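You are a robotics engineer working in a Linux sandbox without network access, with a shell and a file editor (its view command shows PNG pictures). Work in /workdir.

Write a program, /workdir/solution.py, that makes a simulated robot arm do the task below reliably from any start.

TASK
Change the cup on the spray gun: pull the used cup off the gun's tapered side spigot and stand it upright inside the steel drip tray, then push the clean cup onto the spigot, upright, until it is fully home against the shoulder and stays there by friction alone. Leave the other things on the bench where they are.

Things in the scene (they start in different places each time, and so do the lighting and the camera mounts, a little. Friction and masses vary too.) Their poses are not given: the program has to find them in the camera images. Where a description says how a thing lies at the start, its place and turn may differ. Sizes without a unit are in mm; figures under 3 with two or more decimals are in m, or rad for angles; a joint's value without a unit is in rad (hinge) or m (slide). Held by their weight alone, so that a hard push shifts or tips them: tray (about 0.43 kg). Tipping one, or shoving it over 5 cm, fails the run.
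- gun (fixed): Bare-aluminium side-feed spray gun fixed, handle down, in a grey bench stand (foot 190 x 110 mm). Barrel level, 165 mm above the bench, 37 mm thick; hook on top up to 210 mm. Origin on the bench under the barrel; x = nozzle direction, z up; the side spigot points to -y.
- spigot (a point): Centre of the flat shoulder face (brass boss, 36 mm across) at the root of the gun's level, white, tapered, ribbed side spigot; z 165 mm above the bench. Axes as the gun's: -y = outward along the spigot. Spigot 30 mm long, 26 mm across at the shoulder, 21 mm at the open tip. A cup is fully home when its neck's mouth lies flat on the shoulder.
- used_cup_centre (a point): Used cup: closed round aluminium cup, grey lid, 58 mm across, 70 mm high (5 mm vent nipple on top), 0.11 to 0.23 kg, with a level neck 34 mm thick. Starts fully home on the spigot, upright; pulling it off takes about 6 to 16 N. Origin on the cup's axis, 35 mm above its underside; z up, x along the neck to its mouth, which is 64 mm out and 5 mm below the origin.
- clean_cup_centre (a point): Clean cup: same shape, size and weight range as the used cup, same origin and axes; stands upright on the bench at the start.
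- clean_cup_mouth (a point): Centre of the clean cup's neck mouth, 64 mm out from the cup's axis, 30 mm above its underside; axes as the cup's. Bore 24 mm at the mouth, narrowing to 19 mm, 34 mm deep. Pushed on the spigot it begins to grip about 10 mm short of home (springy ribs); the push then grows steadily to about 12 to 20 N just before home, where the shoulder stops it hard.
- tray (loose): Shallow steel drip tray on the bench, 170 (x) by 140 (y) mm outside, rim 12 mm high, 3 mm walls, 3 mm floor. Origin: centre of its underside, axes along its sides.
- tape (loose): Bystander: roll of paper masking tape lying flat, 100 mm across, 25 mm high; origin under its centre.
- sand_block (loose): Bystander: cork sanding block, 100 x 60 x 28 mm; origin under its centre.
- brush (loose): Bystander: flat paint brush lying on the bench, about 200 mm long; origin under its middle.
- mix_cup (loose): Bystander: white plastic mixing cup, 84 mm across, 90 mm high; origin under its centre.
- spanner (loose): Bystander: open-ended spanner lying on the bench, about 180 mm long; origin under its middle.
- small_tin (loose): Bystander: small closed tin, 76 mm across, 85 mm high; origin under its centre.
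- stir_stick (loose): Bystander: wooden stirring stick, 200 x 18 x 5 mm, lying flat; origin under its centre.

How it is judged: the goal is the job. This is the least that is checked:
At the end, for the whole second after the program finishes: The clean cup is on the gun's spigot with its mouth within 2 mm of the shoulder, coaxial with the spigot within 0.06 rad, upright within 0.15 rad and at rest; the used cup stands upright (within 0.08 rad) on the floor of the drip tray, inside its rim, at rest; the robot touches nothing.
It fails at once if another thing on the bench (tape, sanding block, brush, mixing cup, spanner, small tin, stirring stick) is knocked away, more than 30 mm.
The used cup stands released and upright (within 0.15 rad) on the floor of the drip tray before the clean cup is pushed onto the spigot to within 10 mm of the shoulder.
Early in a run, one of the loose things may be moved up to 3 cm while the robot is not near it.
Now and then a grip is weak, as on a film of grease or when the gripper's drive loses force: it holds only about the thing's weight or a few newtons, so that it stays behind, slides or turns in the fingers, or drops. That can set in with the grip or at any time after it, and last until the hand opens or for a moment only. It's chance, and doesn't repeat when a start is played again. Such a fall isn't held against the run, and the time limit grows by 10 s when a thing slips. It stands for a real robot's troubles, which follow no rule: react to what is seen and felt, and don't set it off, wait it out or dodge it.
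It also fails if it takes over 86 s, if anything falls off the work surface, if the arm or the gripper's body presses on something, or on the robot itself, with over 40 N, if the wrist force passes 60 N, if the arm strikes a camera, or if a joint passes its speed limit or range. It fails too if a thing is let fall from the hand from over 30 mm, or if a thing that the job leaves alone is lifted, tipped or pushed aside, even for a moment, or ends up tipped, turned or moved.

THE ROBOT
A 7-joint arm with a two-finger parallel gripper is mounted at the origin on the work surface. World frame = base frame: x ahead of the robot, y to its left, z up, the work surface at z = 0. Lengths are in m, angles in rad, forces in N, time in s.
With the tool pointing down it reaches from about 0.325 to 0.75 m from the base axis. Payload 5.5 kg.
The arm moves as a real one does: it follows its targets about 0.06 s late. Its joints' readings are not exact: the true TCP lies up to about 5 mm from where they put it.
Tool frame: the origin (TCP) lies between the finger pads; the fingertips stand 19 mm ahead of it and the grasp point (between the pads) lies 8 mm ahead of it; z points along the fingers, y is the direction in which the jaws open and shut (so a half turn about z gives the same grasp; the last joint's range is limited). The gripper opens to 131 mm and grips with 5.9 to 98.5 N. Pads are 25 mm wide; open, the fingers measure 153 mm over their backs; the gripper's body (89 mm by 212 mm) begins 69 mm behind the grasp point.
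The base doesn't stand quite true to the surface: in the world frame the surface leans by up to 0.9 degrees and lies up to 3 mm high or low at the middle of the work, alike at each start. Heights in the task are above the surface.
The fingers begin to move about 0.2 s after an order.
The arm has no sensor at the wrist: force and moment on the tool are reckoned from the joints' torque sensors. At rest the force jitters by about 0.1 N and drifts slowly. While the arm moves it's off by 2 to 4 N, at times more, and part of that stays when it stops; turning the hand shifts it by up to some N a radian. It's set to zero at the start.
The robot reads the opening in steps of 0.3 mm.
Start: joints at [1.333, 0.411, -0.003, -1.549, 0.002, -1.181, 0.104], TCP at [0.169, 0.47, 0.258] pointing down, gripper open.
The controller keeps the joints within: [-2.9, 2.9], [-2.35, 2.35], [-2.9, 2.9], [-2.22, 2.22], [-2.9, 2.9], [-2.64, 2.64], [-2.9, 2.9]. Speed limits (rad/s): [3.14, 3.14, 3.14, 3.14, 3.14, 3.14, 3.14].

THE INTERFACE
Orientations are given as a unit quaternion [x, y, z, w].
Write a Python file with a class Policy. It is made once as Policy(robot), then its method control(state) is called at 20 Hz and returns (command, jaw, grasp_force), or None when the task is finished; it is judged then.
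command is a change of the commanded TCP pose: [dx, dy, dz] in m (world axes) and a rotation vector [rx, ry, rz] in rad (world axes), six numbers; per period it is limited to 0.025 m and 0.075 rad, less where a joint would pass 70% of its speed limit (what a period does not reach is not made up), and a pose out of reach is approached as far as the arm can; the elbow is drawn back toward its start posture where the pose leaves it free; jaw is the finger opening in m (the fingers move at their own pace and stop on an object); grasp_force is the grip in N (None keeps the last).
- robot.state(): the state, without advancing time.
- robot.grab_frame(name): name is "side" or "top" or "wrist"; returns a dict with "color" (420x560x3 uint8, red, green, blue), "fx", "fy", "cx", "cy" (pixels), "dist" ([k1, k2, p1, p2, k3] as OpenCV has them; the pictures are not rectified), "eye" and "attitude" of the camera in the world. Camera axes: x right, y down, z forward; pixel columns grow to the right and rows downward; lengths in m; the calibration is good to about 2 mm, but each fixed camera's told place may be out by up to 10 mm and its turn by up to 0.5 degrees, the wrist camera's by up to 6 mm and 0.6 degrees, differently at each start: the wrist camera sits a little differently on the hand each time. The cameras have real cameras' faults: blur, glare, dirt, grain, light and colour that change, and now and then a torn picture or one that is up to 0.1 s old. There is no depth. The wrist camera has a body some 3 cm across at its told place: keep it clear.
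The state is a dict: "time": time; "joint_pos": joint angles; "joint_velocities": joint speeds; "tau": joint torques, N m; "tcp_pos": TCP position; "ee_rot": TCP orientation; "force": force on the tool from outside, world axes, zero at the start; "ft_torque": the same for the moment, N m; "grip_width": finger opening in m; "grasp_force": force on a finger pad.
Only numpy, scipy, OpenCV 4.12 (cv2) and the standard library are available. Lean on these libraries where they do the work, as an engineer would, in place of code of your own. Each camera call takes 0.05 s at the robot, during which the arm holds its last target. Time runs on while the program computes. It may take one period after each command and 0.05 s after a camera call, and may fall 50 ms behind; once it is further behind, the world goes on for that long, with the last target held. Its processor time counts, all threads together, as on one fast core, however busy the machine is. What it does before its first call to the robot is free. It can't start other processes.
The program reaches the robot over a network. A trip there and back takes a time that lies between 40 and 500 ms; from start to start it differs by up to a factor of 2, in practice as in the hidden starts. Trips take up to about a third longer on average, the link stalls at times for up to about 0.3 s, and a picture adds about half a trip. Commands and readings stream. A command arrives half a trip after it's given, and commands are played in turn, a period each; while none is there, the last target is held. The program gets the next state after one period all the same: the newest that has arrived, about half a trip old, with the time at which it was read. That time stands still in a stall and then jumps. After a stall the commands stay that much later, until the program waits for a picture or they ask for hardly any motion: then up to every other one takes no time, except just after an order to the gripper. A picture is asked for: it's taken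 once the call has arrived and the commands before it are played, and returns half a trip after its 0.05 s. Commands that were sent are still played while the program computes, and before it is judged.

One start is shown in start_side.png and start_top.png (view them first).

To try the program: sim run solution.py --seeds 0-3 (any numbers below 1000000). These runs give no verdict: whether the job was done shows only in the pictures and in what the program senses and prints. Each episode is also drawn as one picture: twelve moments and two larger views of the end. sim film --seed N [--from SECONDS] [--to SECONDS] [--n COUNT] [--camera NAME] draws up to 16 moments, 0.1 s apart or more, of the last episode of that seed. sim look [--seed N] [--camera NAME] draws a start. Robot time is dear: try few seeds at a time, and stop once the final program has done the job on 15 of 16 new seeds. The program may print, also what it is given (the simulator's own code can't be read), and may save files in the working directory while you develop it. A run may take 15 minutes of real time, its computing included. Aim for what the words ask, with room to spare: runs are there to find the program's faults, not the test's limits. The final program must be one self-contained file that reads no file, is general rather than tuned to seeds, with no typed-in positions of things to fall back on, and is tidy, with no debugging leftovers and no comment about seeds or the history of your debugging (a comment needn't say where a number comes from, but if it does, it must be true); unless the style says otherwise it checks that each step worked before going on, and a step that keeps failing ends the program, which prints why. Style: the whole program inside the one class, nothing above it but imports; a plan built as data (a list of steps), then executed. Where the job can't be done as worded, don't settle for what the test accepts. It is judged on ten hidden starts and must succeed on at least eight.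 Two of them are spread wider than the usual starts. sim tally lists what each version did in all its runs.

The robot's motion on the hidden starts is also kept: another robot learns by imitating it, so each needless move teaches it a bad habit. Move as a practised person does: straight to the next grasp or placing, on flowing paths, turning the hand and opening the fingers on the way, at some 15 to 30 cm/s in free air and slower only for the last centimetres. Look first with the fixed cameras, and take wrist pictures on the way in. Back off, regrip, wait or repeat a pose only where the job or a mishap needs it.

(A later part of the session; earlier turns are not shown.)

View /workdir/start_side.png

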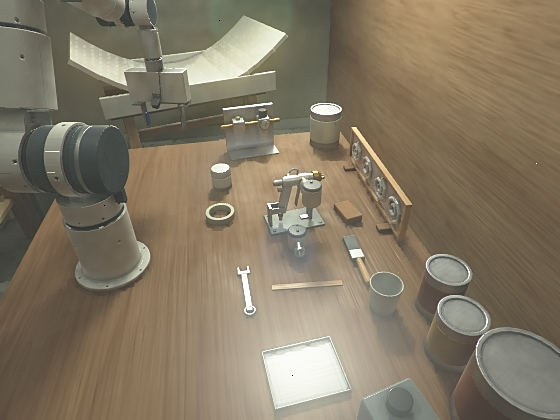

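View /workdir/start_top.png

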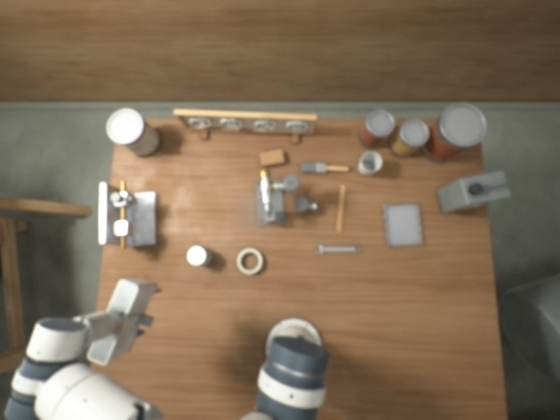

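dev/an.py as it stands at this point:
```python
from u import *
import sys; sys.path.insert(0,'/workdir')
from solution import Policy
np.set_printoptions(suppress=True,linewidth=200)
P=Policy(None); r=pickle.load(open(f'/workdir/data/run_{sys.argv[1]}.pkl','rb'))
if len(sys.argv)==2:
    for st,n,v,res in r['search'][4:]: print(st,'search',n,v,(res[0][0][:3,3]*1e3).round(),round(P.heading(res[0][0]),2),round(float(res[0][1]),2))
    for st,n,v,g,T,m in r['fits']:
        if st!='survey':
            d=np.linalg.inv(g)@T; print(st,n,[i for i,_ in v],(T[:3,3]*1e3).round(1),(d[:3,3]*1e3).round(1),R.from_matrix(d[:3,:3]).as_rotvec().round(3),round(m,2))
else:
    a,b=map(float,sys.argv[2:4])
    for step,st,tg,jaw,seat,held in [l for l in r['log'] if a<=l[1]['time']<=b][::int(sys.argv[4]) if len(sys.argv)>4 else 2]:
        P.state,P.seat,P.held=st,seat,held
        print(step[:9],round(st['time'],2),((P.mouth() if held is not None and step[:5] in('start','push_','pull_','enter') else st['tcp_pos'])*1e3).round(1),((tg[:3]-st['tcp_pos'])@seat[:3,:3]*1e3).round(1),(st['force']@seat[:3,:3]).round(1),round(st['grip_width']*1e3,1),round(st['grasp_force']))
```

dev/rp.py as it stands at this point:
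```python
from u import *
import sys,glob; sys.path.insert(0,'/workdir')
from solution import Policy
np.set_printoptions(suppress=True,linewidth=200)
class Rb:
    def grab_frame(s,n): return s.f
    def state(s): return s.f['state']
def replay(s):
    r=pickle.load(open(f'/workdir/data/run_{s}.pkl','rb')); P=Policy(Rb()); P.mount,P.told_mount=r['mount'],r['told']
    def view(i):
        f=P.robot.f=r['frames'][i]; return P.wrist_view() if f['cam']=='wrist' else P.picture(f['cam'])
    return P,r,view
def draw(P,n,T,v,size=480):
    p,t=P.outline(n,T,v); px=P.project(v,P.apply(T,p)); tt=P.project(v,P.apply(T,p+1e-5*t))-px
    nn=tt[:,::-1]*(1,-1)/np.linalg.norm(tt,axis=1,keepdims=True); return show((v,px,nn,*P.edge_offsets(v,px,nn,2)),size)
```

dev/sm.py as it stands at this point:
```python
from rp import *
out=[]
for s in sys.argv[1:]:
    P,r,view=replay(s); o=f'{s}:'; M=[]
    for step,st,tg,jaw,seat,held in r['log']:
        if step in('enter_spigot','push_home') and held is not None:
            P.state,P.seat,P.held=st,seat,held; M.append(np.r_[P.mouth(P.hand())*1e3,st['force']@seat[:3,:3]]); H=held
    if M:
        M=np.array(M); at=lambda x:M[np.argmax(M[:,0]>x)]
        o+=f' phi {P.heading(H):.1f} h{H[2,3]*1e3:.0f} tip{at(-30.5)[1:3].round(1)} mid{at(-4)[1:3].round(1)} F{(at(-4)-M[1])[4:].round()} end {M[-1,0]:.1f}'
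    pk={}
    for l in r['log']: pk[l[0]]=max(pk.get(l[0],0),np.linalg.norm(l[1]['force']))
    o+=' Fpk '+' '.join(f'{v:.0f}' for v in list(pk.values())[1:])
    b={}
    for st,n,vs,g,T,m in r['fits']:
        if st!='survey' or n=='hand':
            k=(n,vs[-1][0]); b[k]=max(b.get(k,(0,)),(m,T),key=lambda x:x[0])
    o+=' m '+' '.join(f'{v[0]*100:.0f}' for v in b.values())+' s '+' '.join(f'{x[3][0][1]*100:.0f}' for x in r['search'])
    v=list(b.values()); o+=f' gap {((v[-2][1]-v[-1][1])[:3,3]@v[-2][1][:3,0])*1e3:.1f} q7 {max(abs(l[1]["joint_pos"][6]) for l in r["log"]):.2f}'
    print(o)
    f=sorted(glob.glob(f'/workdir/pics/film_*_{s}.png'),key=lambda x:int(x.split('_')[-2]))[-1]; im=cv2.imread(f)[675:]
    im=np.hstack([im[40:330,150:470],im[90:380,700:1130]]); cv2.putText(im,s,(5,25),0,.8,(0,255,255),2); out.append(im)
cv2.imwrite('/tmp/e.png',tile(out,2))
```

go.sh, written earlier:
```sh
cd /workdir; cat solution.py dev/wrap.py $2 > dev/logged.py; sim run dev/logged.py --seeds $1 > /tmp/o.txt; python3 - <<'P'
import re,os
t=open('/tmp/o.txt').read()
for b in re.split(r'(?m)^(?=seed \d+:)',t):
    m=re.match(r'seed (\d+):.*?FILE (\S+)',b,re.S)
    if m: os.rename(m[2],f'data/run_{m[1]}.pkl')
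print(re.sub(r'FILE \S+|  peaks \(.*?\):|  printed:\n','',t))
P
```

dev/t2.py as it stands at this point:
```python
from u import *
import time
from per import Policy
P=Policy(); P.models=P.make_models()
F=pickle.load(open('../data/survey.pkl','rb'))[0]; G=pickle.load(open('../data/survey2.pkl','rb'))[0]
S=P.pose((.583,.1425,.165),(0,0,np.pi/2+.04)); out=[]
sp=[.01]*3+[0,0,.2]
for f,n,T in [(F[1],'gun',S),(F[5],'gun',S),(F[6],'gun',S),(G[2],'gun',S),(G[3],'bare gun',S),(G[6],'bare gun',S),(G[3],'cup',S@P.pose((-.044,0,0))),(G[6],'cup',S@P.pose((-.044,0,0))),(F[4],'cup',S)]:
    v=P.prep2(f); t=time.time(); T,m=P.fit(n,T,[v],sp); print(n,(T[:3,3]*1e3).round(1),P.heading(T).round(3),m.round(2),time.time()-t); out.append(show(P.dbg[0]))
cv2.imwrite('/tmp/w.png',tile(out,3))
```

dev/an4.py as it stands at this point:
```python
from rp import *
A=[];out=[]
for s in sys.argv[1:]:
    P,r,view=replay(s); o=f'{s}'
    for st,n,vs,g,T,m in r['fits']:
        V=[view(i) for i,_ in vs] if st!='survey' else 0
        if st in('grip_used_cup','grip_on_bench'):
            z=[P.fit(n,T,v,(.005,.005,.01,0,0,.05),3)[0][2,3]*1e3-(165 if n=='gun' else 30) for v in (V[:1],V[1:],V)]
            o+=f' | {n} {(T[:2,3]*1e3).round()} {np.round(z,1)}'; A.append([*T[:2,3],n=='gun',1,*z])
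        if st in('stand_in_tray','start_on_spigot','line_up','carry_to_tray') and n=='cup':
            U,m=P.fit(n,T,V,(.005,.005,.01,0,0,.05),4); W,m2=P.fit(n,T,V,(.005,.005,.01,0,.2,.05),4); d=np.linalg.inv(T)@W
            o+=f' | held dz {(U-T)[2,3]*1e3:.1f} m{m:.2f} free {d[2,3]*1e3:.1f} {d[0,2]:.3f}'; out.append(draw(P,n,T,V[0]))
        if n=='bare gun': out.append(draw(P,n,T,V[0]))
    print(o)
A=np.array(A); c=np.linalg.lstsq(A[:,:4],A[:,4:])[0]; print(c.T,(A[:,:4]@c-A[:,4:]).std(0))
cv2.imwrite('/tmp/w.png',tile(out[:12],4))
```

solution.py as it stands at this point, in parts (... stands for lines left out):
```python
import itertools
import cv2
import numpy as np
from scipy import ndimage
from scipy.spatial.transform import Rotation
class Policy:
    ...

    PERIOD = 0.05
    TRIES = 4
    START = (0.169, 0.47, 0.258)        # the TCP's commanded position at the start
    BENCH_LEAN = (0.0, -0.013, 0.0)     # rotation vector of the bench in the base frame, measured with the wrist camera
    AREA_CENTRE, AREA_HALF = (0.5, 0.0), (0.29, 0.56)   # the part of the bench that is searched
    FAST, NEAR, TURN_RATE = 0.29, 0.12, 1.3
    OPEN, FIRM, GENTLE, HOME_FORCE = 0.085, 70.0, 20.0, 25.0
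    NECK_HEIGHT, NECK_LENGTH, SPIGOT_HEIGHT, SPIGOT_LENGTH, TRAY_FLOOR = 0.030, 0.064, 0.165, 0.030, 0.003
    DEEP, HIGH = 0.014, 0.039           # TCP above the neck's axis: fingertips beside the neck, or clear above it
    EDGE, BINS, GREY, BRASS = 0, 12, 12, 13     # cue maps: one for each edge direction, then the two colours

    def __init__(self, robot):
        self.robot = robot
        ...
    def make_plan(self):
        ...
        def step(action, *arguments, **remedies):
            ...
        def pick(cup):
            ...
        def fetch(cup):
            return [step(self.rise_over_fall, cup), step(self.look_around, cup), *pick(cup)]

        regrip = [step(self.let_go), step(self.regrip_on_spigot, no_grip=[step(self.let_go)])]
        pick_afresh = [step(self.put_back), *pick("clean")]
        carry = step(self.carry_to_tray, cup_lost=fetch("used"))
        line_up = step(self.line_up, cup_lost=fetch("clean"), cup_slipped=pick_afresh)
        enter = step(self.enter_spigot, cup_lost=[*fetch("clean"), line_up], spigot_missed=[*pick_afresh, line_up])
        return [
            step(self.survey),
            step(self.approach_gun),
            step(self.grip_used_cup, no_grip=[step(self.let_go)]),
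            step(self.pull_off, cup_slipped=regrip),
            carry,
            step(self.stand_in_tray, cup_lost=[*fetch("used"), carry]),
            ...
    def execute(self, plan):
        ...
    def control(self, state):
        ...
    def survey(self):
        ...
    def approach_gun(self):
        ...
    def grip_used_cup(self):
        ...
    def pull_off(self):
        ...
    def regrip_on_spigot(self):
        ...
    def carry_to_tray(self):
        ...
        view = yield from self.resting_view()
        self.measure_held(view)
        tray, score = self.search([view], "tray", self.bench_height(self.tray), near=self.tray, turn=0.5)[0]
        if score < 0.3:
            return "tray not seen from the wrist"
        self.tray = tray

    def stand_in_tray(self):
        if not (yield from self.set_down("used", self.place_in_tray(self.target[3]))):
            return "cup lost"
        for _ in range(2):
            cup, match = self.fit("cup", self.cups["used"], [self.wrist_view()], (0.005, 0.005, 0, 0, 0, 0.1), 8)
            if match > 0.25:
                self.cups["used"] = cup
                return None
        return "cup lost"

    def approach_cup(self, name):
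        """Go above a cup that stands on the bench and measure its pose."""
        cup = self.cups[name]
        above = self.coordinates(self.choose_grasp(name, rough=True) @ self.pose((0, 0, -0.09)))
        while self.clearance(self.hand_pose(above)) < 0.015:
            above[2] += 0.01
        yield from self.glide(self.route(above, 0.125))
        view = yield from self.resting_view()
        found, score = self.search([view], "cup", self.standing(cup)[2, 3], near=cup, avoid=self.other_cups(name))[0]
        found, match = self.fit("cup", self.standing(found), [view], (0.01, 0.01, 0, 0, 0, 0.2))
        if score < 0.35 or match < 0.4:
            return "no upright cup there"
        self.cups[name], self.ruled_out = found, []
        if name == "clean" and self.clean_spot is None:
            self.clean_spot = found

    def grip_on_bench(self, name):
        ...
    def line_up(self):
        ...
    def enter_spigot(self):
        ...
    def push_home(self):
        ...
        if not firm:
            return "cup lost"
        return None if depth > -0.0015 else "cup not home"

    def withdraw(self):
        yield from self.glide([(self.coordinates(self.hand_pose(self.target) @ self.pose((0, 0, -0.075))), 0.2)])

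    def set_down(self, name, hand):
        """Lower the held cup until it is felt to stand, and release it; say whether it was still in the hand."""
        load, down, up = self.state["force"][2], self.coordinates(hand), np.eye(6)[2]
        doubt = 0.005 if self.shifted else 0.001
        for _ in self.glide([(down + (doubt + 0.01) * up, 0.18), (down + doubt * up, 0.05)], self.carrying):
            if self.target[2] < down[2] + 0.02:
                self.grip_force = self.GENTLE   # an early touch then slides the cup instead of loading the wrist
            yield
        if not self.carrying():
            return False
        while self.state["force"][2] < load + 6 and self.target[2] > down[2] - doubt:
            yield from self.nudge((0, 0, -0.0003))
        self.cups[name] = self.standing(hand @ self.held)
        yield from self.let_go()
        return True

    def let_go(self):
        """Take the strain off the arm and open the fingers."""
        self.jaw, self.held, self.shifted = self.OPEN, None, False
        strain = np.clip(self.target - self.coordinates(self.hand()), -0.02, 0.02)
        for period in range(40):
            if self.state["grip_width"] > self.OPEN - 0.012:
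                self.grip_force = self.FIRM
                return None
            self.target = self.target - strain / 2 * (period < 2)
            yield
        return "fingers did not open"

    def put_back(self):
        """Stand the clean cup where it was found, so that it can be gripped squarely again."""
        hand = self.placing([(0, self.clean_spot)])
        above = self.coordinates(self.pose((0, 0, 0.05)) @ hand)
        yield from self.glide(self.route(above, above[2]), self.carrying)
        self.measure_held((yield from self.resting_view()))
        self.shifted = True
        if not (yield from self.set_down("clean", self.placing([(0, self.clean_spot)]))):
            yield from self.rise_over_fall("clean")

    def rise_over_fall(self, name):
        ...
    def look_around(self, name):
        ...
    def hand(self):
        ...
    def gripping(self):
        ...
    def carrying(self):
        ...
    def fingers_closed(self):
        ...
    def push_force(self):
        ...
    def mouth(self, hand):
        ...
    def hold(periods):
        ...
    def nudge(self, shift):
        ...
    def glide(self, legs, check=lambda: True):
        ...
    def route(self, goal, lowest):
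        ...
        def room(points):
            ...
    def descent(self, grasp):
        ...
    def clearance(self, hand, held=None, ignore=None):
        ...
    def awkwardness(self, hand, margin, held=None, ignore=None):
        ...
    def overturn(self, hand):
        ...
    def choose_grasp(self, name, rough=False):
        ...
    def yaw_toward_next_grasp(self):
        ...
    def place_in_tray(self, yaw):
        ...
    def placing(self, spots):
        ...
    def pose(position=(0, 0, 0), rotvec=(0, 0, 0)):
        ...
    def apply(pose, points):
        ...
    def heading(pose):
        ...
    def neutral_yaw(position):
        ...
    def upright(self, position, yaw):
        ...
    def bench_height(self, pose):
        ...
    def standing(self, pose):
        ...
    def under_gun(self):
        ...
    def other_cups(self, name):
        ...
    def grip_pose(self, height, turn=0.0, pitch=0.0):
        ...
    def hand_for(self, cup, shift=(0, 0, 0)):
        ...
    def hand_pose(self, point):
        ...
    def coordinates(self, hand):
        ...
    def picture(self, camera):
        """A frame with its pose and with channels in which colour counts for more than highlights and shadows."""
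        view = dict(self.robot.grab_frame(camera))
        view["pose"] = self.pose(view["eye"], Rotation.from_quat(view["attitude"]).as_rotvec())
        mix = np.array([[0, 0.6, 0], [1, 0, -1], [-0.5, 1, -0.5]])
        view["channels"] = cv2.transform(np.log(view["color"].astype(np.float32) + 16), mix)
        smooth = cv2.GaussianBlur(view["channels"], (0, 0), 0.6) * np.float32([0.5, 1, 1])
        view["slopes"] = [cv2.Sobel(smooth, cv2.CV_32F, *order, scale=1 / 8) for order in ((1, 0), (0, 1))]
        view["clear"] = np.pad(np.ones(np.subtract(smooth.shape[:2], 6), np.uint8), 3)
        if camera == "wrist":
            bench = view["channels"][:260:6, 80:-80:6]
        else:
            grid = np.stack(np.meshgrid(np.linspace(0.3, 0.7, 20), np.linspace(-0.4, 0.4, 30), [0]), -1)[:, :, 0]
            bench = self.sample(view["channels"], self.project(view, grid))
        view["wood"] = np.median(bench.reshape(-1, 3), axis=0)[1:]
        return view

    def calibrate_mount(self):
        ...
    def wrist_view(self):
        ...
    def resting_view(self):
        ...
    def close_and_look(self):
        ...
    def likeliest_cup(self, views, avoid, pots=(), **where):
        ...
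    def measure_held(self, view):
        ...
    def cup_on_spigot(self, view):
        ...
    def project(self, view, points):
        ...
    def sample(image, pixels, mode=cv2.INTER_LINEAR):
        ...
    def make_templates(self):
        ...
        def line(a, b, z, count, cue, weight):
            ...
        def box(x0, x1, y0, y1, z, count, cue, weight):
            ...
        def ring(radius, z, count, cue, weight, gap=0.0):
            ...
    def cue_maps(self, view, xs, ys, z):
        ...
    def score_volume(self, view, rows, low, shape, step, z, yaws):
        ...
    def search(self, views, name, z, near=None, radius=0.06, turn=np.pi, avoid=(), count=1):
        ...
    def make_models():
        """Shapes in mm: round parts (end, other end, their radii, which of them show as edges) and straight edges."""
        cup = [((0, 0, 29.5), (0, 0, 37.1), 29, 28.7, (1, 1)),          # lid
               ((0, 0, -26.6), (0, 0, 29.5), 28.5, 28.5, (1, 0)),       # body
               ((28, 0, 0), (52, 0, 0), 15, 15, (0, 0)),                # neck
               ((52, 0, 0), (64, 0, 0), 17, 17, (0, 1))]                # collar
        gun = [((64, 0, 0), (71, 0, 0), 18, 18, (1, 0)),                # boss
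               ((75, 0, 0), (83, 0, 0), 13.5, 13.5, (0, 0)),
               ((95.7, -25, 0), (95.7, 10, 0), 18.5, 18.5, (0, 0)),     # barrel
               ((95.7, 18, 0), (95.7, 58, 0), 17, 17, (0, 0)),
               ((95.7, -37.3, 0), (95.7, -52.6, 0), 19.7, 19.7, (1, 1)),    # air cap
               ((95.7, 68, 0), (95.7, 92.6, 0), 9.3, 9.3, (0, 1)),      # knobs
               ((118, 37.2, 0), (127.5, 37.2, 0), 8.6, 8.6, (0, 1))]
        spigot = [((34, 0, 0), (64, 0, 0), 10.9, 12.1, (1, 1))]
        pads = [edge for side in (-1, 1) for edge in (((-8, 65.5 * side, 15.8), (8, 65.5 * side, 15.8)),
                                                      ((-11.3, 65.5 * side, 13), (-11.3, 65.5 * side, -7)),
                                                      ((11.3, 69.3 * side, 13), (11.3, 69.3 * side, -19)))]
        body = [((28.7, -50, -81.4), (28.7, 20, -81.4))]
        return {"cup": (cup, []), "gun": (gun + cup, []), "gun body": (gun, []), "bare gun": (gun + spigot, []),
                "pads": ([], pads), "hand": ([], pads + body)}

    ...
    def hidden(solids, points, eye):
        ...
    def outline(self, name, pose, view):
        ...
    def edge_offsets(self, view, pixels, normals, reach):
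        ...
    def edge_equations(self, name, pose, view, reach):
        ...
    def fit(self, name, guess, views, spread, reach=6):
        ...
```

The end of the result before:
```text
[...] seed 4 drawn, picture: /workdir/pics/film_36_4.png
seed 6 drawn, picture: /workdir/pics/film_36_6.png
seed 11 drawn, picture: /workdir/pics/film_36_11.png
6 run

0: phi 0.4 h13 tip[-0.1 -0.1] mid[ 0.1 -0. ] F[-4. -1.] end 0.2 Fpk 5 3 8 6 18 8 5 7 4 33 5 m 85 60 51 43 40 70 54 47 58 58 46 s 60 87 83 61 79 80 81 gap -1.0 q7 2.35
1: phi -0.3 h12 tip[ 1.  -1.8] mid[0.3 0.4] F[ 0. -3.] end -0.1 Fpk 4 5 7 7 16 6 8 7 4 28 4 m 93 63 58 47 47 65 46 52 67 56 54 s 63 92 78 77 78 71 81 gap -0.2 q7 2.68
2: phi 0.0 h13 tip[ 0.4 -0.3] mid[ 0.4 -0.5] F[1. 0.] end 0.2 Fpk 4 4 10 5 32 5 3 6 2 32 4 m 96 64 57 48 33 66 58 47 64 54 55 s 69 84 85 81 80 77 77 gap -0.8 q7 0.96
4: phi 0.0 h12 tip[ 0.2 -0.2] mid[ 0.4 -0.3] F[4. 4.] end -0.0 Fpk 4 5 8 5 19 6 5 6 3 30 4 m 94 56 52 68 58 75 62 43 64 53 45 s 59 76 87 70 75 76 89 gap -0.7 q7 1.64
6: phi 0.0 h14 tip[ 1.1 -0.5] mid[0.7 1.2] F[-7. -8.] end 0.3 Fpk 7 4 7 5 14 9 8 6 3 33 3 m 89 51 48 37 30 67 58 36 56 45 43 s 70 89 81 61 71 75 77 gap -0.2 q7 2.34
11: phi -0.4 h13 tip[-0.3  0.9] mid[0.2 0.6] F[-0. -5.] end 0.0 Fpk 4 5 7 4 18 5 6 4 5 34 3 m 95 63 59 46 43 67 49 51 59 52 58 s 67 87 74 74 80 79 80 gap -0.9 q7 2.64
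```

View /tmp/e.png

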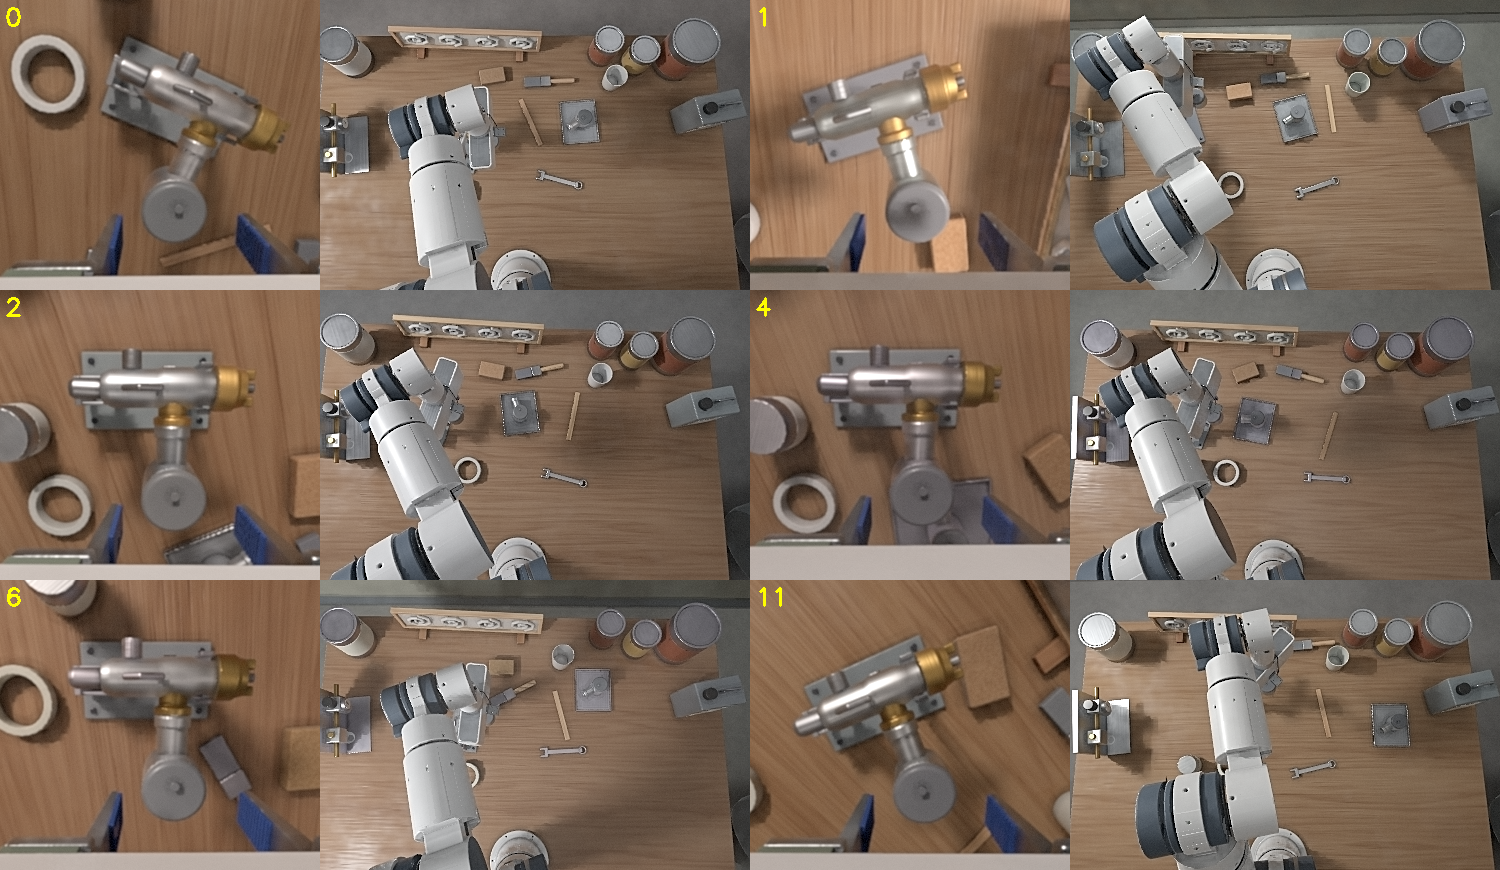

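```bash
cd /workdir; python3 dev/an.py 2 7.5 8.6; echo; python3 dev/an.py 1 17.4 18.9; echo;  python3 dev/an.py 6 14.8 16.1; cat > dev/an5.py <<'E'
from rp import *
out=[];pl=[]
for s in sys.argv[1:]:
    P,r,view=replay(s)
    for st,n,vs,g,T,m in r['fits']:
        if st=='stand_in_tray':
            v=view(vs[0][0]); out.append(draw(P,n,T,v,316)); print(s,round(m,2),((T-g)[:2,3]*1e3).round(1),[round(P.fit(n,T@P.pose(d),[v],(0.005, 0.005, 0, 0, 0, 0.1),8)[1],2) for d in((.03,0,0),(0,.03,0),(.1,0,0),(.1,.1,0),(.08,-.08,0))])
    L=r['log']; t=np.array([l[1]['time'] for l in L]); c=np.array([l[2] for l in L]); im=np.full((240,948,3),255,np.uint8)
    for j,(col,k,o) in enumerate([((0,0,255),300,280),((0,160,0),200,120),((255,0,0),800,240),((0,0,0),38,120)]): cv2.polylines(im,[np.c_[t*40,o-k*c[:,j]].astype(np.int32)],False,col)
    cv2.putText(im,s,(5,230),0,.7,(0,0,0)); pl.append(im)
a=tile(pl,2); cv2.imwrite('/tmp/w.png',np.vstack([tile(out,6),a]))
E
python3 dev/an5.py 0 1 2 4 6 11
```

View /tmp/w.png

```text
stand_in_ 7.53 [580.  -18.  107.8] [  9.8   9.1 -37.5] [-1.7 -0.1  1.5] 57.3 70
stand_in_ 7.63 [577.9 -13.   87.9] [  8.3   6.7 -28.5] [-2.5  1.2 -2.4] 57.3 70
stand_in_ 7.72 [576.5  -7.1  72.2] [  3.6   3.7 -18.3] [-2.3 -0.1 -4.5] 57.6 20
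stand_in_ 7.83 [575.5  -3.7  59.4] [ 0.7  1.6 -7.9] [-1.5  0.4 -3.6] 57.6 20
stand_in_ 7.93 [575.2  -2.9  53.7] [-0.   1.  -2.8] [-2.7  0.1 -3.2] 57.6 20
stand_in_ 8.03 [575.5  -1.1  51.7] [-1.8  0.7 -1.3] [-2.1 -0.4 -2.6] 57.6 20
stand_in_ 8.13 [575.3  -0.5  50.9] [-2.3  0.4 -1.1] [-1.7 -0.1 -1.7] 57.6 20
stand_in_ 8.22 [575.3  -1.   50.3] [-1.8  0.5 -1.2] [-0.8  0.5  2.8] 57.6 20
stand_in_ 8.33 [575.5  -1.1  50.2] [0.  0.1 0. ] [ 0.9  3.5 17.5] 57.6 20
stand_in_ 8.43 [575.6  -1.2  50. ] [0.1 0.2 0.2] [ 1.4  5.5 26.8] 57.6 20
stand_in_ 8.53 [575.9  -1.2  49.9] [0.  0.4 0.3] [-3.1  7.  25.6] 57.6 20

line_up 17.43 [659.8 214.5 185.6] [ 5.2  0.  -2.4] [ 1.5 -2.7 -1.8] 57.0 70
line_up 17.52 [659.1 218.1 185.4] [ 1.5  0.4 -2.2] [ 1.1 -2.6 -1.7] 57.0 70

0 0.4 [0.3 0.5] [np.float64(0.15), np.float64(0.12), np.float64(0.15), np.float64(0.15), np.float64(0.18)]
1 0.47 [ 1.4 -0.2] [np.float64(0.15), np.float64(0.23), np.float64(0.18), np.float64(0.19), np.float64(0.23)]
2 0.33 [1.5 0.2] [np.float64(0.15), np.float64(0.13), np.float64(0.08), np.float64(0.08), np.float64(0.07)]
4 0.58 [ 1.6 -0. ] [np.float64(0.12), np.float64(0.1), np.float64(0.21), np.float64(0.15), np.float64(0.09)]
6 0.3 [ 1.1 -0.2] [np.float64(0.2), np.float64(0.21), np.float64(0.24), np.float64(0.29), np.float64(0.24)]
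11 0.43 [ 0.2 -2.7] [np.float64(0.16), np.float64(0.16), np.float64(0.19), np.float64(0.18), np.float64(0.23)]
Traceback (most recent call last):
  File "/workdir/dev/an.py", line 15, in <module>
    print(step[:9],round(st['time'],2),((P.mouth() if held is not None and step[:5] in('start','push_','pull_','enter') else st['tcp_pos'])*1e3).round(1),((tg[:3]-st['tcp_pos'])@seat[:3,:3]*1e3).round(1),(st['force']@seat[:3,:3]).round(1),round(st['grip_width']*1e3,1),round(st['grasp_force']))
                                         ~~~~~~~^^
TypeError: Policy.mouth() missing 1 required positional argument: 'hand'
Traceback (most recent call last):
  File "/workdir/dev/an.py", line 15, in <module>
    print(step[:9],round(st['time'],2),((P.mouth() if held is not None and step[:5] in('start','push_','pull_','enter') else st['tcp_pos'])*1e3).round(1),((tg[:3]-st['tcp_pos'])@seat[:3,:3]*1e3).round(1),(st['force']@seat[:3,:3]).round(1),round(st['grip_width']*1e3,1),round(st['grasp_force']))
                                         ~~~~~~~^^
TypeError: Policy.mouth() missing 1 required positional argument: 'hand'
```

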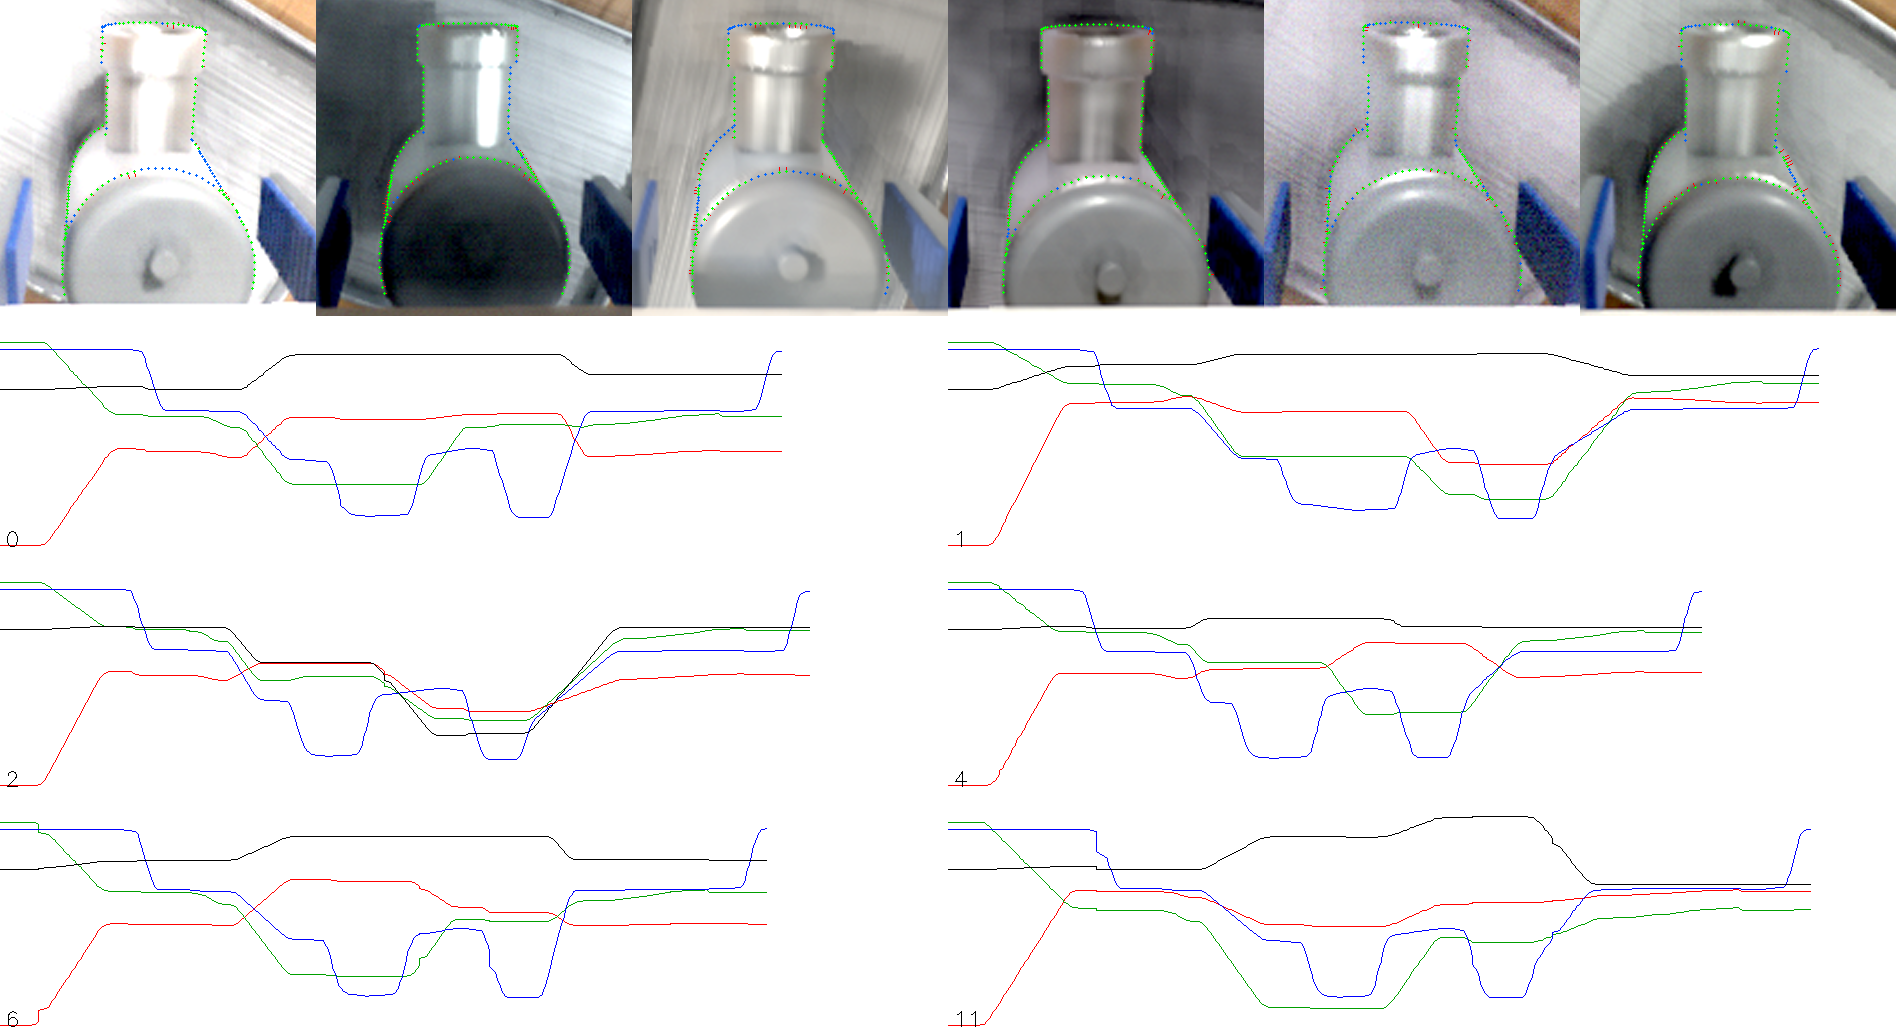

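```bash
cd /workdir; sed -i 's/P.mouth()/P.mouth(P.hand())/' dev/an.py; python3 dev/an.py 1 17.4 18.9; echo;  python3 dev/an.py 6 15.2 16.1; for s in 0 1 2 4 6 11; do echo $s; python3 dev/an.py $s | grep -E '^(carry_to_tray|line_up) cup' | awk '{k=$1; if(!(k in f)){f[k]=$0} if($NF>=m[k]){m[k]=$NF;b[k]=$0}} END{for(k in f){n=split(f[k],a," "); print a[n], b[k]}}'; done
```

```text
line_up 17.43 [659.8 214.5 185.6] [ 5.2  0.  -2.4] [ 1.5 -2.7 -1.8] 57.0 70
line_up 17.52 [659.1 218.1 185.4] [ 1.5  0.4 -2.2] [ 1.1 -2.6 -1.7] 57.0 70
enter_spi 17.62 [-43.8   0.6   1.9] [ 2.2  0.9 -2.2] [ 0.4 -2.2 -1.7] 57.0 70
enter_spi 18.0 [-42.6   0.5   0.2] [ 3.3  1.  -0.5] [ 2.4 -2.1 -1.3] 57.0 70
enter_spi 18.1 [-42.4   0.9  -0.4] [5.6 0.3 0.1] [ 1.9 -2.2 -1.2] 57.0 70
enter_spi 18.2 [-40.6   1.1  -1.2] [ 6.2 -0.2  1.2] [ 1.4 -2.2 -0.9] 57.0 70
enter_spi 18.3 [-39.6   0.8  -1.4] [ 7.5 -0.1  1.7] [ 0.4 -2.1 -0.8] 57.0 70
enter_spi 18.39 [-37.9   0.6  -1.5] [ 8.2 -0.1  2.2] [ 0.5 -1.7 -0.5] 57.0 70
enter_spi 18.49 [-34.2   0.3  -1.6] [7.  0.2 2.7] [ 1.  -1.1 -0.7] 57.0 70
enter_spi 18.6 [-30.6   0.9  -1.8] [ 5.8 -0.3  3.1] [ 0.8 -1.2 -1.3] 57.0 70
enter_spi 18.7 [-28.1   1.1  -1.9] [ 5.7 -0.5  3.2] [ 0.5 -1.8 -0.8] 57.0 70
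enter_spi 18.79 [-26.1   1.   -1.8] [ 6.  -0.4  3.1] [-0.4 -2.3 -0.6] 57.0 70
push_home 18.89 [-23.6   0.8  -1.9] [ 6.8 -0.3  3.1] [-0.9 -2.3  0.1] 57.0 70

enter_spi 15.24 [-41.9  -0.2   0.1] [ 1.6  1.5 -0. ] [-0.7  2.2  0.7] 57.0 70
enter_spi 15.34 [-41.8  -0.4   0.1] [ 3.9  1.6 -0.1] [-1.2  2.2  0.8] 57.0 70
enter_spi 15.45 [-39.7  -0.6   0. ] [ 4.2  2.  -0. ] [-0.2  1.6  0.5] 57.0 70
enter_spi 15.53 [-38.5  -0.8  -0. ] [5.4 2.3 0. ] [-1.   1.5  0.8] 57.0 70
enter_spi 15.64 [-35.6  -0.1  -0.3] [4.9 1.7 0.3] [-0.3  2.   0.5] 57.0 70
enter_spi 15.74 [-32.7   0.7  -0.4] [4.4 0.8 0.5] [1.  1.3 0.2] 57.0 70
enter_spi 15.83 [-30.5   1.1  -0.5] [4.6 0.3 0.6] [ 0.4  0.4 -0.4] 57.0 70
enter_spi 15.94 [-27.9   1.9  -0.8] [ 4.4 -0.4  0.9] [ 0.3  0.6 -0.7] 57.0 70
enter_spi 16.04 [-25.9   1.8  -0.8] [ 4.8 -0.3  0.9] [-0.8 -1.1 -0.1] 57.0 70
0
0.52 line_up cup [9] [464.1  60.7 172. ] [0.2 1.8 4.1] [-0.001  0.02  -0.006] 0.58
0.41 carry_to_tray cup [5] [ 596.2 -242.9  106.7] [-0.4  0.1 11.1] [ 0.     0.15  -0.006] 0.43
1
0.64 line_up cup [9] [659.4 220.7 174.3] [ 0.5 -0.1  1.9] [-0.007  0.016  0.016] 0.67
0.36 carry_to_tray cup [5] [ 614.2 -103.1  101.2] [ 0.7 -0.7  4.1] [-0.    -0.145  0.011] 0.47
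2
0.62 line_up cup [9] [524.4 189.  169.1] [0.3 0.3 1. ] [-0.    -0.024  0.009] 0.64
0.48 carry_to_tray cup [5] [575.4 -24.5 107. ] [-0.1  0.1  0.1] [-0.     0.002 -0.003] 0.48
4
0.6 line_up cup [9] [530.1 174.8 170. ] [0.5 0.6 1.8] [ 0.    -0.031  0.004] 0.64
0.56 carry_to_tray cup [5] [554.2  67.2 111.1] [ 0.3 -0.1  3.2] [ 0.    -0.027  0.01 ] 0.68
6
0.56 line_up cup [9] [502.5  75.7 167.9] [0.4 0.4 0. ] [-0.    -0.     0.008] 0.56
0.33 carry_to_tray cup [5] [ 654.8 -295.6  107.4] [-0.2 -0.1 11.4] [0.    0.15  0.006] 0.37
11
0.55 line_up cup [9] [601.8  -9.4 168.7] [0.6 0.1 0.1] [-0.012 -0.032 -0.003] 0.59
0.45 carry_to_tray cup [5] [ 503.7 -457.3  107.1] [-0.1  0.1 12. ] [ 0.     0.015 -0.003] 0.46
```

```bash
cd /workdir; cat > dev/an6.py <<'E'
from rp import *
C=[]
for s in '0 1 2 4 6 11 3 8 12 17 19'.split():
    P,r,view=replay(s); seen=set()
    for st,n,vs,g,T,m in r['fits']:
        if n=='cup' and st in('carry_to_tray','stand_in_tray','line_up','start_on_spigot') and st not in seen:
            seen.add(st); v=view(vs[0][0]); C.append((v,T,[x.copy() for x in v['slopes']]))
base=P.models['cup'][0]
def lum(k):
    for v,T,s in C: v['slopes']=[x*np.float32([k,1,1]) for x in s]
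lum(2); res=[]
for x in (7,8,9,10,11,12):
  for rr in (3.5,4,4.5):
    P.models['n']=([((x,0,40),(x,0,45),rr,rr,(0,1))]*4,[]); res.append((np.mean([P.fit('n',T,[v],[0]*6,1.5)[1] for v,T,_ in C]).round(2),x,rr))
print(sorted(res)[-5:]); _,x,rr=max(res)
nip=[((x,0,40),(x,0,45),rr,rr,(1,1))]
for name,mod in (('base',base),('nip',base+nip),('nip+step',base[:3]+[(*base[3][:4],(1,1))]+nip)):
  for k in (1,1.7,2.5):
    lum(k); P.models['cup']=(mod,[]); A=[]
    for v,T,_ in C:
        H=v['hand']; G=np.linalg.inv(H)@T; m=P.fit('cup',T,[v],(.002,.002,0,0,0,.05),4)[1]; far=0
        for sl in [P.pose()]+[P.pose((a,0,z),(0,p,0)) for a in(-.007,0,.007) for z in (0,.012) for p in(-.2,.2)]:
            U,q=P.fit('cup',H@sl@G,[v],(.005,.005,.01,*(0.2*abs(G[1,:2])),.05)); d=np.linalg.inv(T)@U
            if (np.linalg.norm(d[:3,3])>.004 or np.linalg.norm(d[:2,2])>.06) and d[2,3]<.002: far=max(far,q)
        A.append((m,m-far))
    A=np.array(A); print(name,k,np.sort(A[:,0])[:4].round(2),np.sort(A[:,1])[:6].round(2),A.mean(0).round(2))
E
OPENBLAS_NUM_THREADS=1 python3 dev/an6.py
```

```text
[(np.float64(0.27), 8, 4.5), (np.float64(0.28), 7, 4), (np.float64(0.3), 8, 3.5), (np.float64(0.32), 8, 4), (np.float64(0.33), 7, 3.5)]
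base 1 [0.3  0.33 0.36 0.38] [-0.11 -0.06  0.01  0.02  0.03  0.03] [0.51 0.1 ]
base 1.7 [0.35 0.37 0.4  0.42] [-0.17  0.01  0.02  0.03  0.05  0.06] [0.54 0.11]
base 2.5 [0.39 0.42 0.43 0.43] [-0.19  0.02  0.03  0.03  0.04  0.04] [0.56 0.1 ]
nip 1 [0.29 0.33 0.34 0.37] [-0.11  0.02  0.03  0.04  0.06  0.07] [0.48 0.11]
nip 1.7 [0.33 0.37 0.38 0.4 ] [-0.15  0.01  0.05  0.06  0.06  0.06] [0.51 0.11]
nip 2.5 [0.37 0.4  0.41 0.42] [-0.17  0.03  0.03  0.05  0.05  0.05] [0.53 0.1 ]
nip+step 1 [0.28 0.3  0.31 0.36] [-0.08  0.    0.02  0.03  0.06  0.07] [0.45 0.11]
nip+step 1.7 [0.32 0.33 0.36 0.39] [-0.15 -0.02  0.04  0.05  0.05  0.07] [0.48 0.12]
nip+step 2.5 [0.35 0.35 0.39 0.41] [-0.18 -0.04  0.04  0.04  0.05  0.06] [0.5  0.11]
```

```bash
cd /workdir; python3 dev/an.py 1 4.9 6.3; cd dev; python3 -c "
from rp import *
P,r,view=replay(1); F=[f for f in r['fits'] if f[0]=='carry_to_tray']; v=view(5)
b=max(F,key=lambda f:f[5])
cv2.imwrite('/tmp/w.png',np.hstack([draw(P,'cup',F[0][4],v,600),draw(P,'cup',b[4],v,600),cv2.resize(v['color'][:,70:490,::-1],(600,600))]))"
```

View /tmp/w.png

```text
grip_used 4.92 [646.1 259.6 184.3] [-0.2  0.7  0.4] [ 2.9 -1.3 -0.9] 57.3 70
pull_off 5.01 [-0.   0.1 -0. ] [-0.6  0.7  0.5] [ 2.9 -1.3 -0.5] 57.3 70
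pull_off 5.12 [-0.   0.1 -0.1] [-2.6  0.6  0.4] [ 2.9 -1.7  0. ] 57.3 70
pull_off 5.22 [-0.   0.  -0.1] [-6.2  0.4  0.3] [ 3.  -1.9  0.5] 57.3 70
pull_off 5.31 [-0.   0.  -0.1] [-10.3   0.2   0.2] [ 3.  -2.1  1.2] 57.3 70
pull_off 5.42 [-0.4  0.1 -0.3] [-16.3   0.1   0.4] [ 6.7 -2.3  1.9] 57.3 70
pull_off 5.52 [-5.6 -0.  -0.5] [-21.    0.2   0.6] [ 4.5 -2.   2.9] 57.3 70
pull_off 5.58 [-10.2   0.   -1. ] [-28.3   0.1   0.9] [ 3.5 -1.6  2.6] 57.3 70
pull_off 5.72 [-20.1   0.   -2. ] [-29.7   0.1   2. ] [ 4.4 -1.   1.8] 57.3 70
pull_off 5.82 [-32.7   0.8  -3.3] [-24.8  -0.6   3.3] [ 2.3 -0.6 -2.1] 57.3 70
pull_off 5.91 [-45.6   1.1  -4. ] [-14.3  -1.1   4. ] [ 3.2 -0.9 -2.3] 57.3 70
carry_to_ 5.99 [662.  206.9 181.5] [-5.2 -0.4  2.9] [ 2.9  0.7 -1.6] 57.3 70
carry_to_ 6.11 [664.3 200.7 182.9] [-2.5  2.   0.7] [ 2.3 -1.  -1.9] 57.3 70
carry_to_ 6.19 [664.3 201.3 183.3] [-15.8   8.6  -2.6] [ 3.1 -0.5 -2.2] 57.3 70
```

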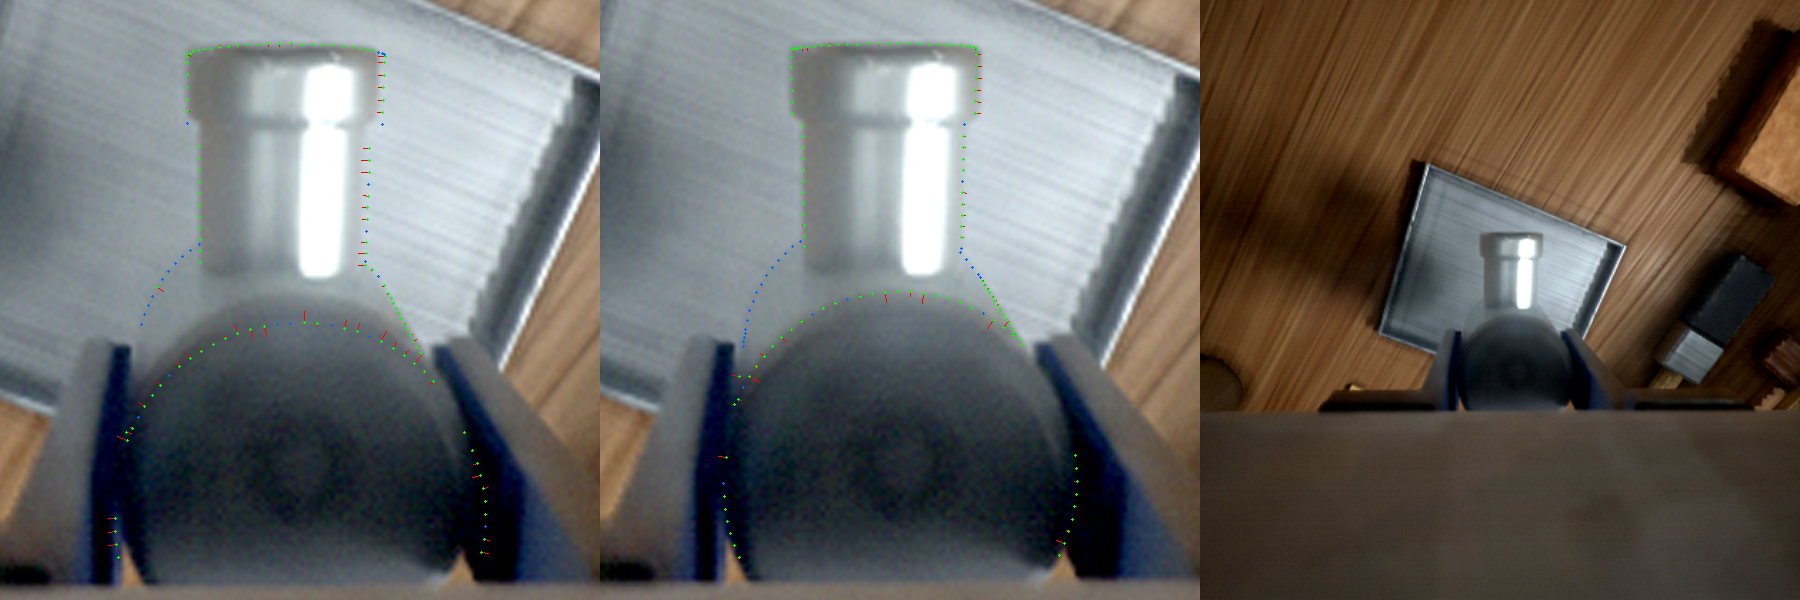

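```bash
cd /workdir; head -7 /tmp/ed.py > /tmp/h.py; cat /tmp/h.py - > /tmp/ed2.py <<'E'
rep("np.float32([0.5, 1, 1])","np.float32([0.65, 1, 1])")
rep("               ((0, 0, -26.6)","               ((7.5, 0, 40), (7.5, 0, 45), 3.8, 3.8, (1, 1)),          # vent nipple\n               ((0, 0, -26.6)")
rep("70.0, 20.0, 25.0","70.0, 14.0, 25.0")
between("    def stand_in_tray","    def approach_cup",'''    def stand_in_tray(self):
        return (yield from self.set_down("used", self.place_in_tray(self.target[3])))

''')
between("    def set_down","    def let_go",'''    def set_down(self, name, hand):
        """Lower the held cup and release it. Unless it was felt to land squarely, look whether it stands."""
        down, up = self.coordinates(hand), np.eye(6)[2]
        doubt = 0.004 if self.shifted else 0.0008
        touch = self.state["force"][2] + 6
        for _ in self.glide([(down + (doubt + 0.01) * up, 0.18), (down + doubt * up, 0.05)], self.carrying):
            if self.target[2] < down[2] + 0.02:
                self.grip_force = self.GENTLE   # an early touch then slides the cup instead of loading the wrist
            yield
            if self.state["force"][2] > touch + 6:
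                break
        if not self.carrying():
            return "cup lost"
        while self.state["force"][2] < touch and self.target[2] > down[2] - doubt:
            yield from self.nudge((0, 0, -0.0003))
        self.cups[name], square, landed = self.standing(hand @ self.held), not self.shifted, False
        for _ in self.let_go():
            landed |= self.gripping() and self.state["force"][2] > touch
            yield
        if landed and square:
            return None
        for _ in range(2):
            if self.fit("cup", self.cups[name], [self.wrist_view()], (0.005, 0.005, 0, 0, 0, 0.1), 10)[1] > 0.27:
                return None
        return "cup lost"

''')
rep('''        if not (yield from self.set_down("clean", self.placing([(0, self.clean_spot)]))):
''','''        if (yield from self.set_down("clean", self.placing([(0, self.clean_spot)]))) == "cup lost":
''')
open('solution.py','w').write(t)
E
python3 /tmp/ed2.py
cat > dev/inj.py <<'E'

_Logged = Policy
class Policy(_Logged):
    def control(s, st):
        c=super().control(st)
        if c is None: return c
        cmd,jaw,f=c; step=s.rec['step']; n=s.__dict__.setdefault('cnt',{}); key=(step,sum(a==step for a,_ in s.rec['steps'])); n[key]=k=n.get(key,0)+1
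        if key in FAULTS:
            a,b,w=FAULTS[key]
            if w=='aim':
                if k==a: s.held=s.held@s.pose((0,0,b))
            elif a<=k<b and jaw==0: jaw,f=w,5.9
        return cmd,jaw,f
E
(cat dev/inj.py; echo "FAULTS={('pull_off',1):(0,999,0.),('carry_to_tray',1):(16,22,.064),('enter_spigot',1):(1,.005,'aim'),('push_home',1):(0,999,.0595)}") > /tmp/i1.py
(cat dev/inj.py; echo "FAULTS={('pull_off',1):(0,12,0.0595),('line_up',1):(25,31,.064),('line_up',2):(14,15,.0585),('push_home',1):(0,999,0.)}") > /tmp/i2.py
bash dev/go.sh 10 /tmp/i1.py; bash dev/go.sh 9 /tmp/i2.py; python3 dev/sm.py 10 9
```

```text
seed 10: ran (14.16 s, 1.19 s of it while the program computed)
 {'wrist_N': 8.38, 'joint_speed': 0.22}
    carry_to_tray: cup lost (try 1 of 4)
    look_around: no upright cup in sight (try 1 of 4)
    look_around: no upright cup in sight (try 2 of 4)
    look_around: no upright cup in sight (try 3 of 4)
    look_around: no upright cup in sight (try 4 of 4)
    Stopped at look_around: no upright cup in sight.
    Stopped at carry_to_tray: cup lost.
     survey@0.0 approach_gun@0.9 grip_used_cup@3.6 pull_off@5.1 carry_to_tray@6.2 rise_over_fall@8.0 look_around@8.9 look_around@9.5 look_around@10.4 look_around@11.4
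seed 10 drawn, picture: /workdir/pics/film_37_10.png
1 run

seed 9: ran (22.47 s, 1.46 s of it while the program computed)
 {'wrist_N': 14.63, 'joint_speed': 0.31}
    pull_off: cup slipped (try 1 of 4)
    line_up: cup lost (try 1 of 4)
    look_around: no upright cup in sight (try 1 of 4)
    look_around: no upright cup in sight (try 2 of 4)
    look_around: no upright cup in sight (try 3 of 4)
    look_around: no upright cup in sight (try 4 of 4)
    Stopped at look_around: no upright cup in sight.
    Stopped at line_up: cup lost.
     survey@0.0 approach_gun@0.8 grip_used_cup@3.2 pull_off@4.5 let_go@5.7 regrip_on_spigot@6.4 pull_off@8.0 carry_to_tray@9.0 stand_in_tray@10.3 approach_cup@11.9 grip_on_bench@14.0 line_up@15.4 rise_over_fall@17.4 look_around@18.0 look_around@18.3 look_around@19.1 look_around@19.8
seed 9 drawn, picture: /workdir/pics/film_38_9.png
1 run

10: Fpk 3 3 9 4 3 2 m 93 63 54 20 19 24 25 27 26 26 26 s 71 90 85 81 81 44 60 45 60 43 60 44 60 gap -71.5 q7 1.09
9: Fpk 5 4 5 4 4 7 15 6 5 8 4 2 m 96 61 54 29 58 34 59 49 62 47 23 29 24 29 24 32 22 30 s 59 81 83 76 75 73 88 44 59 47 57 47 57 46 58 gap 120.8 q7 1.33
```

```bash
cd /workdir; sim film --seed 10 --from 7.0 --to 8.6 --n 12 --camera side; cp pics/$(ls -t pics | head -1) /tmp/f.png
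```

View /tmp/e.png

View /tmp/f.png

```text
picture: /workdir/pics/part_0_10.png
```

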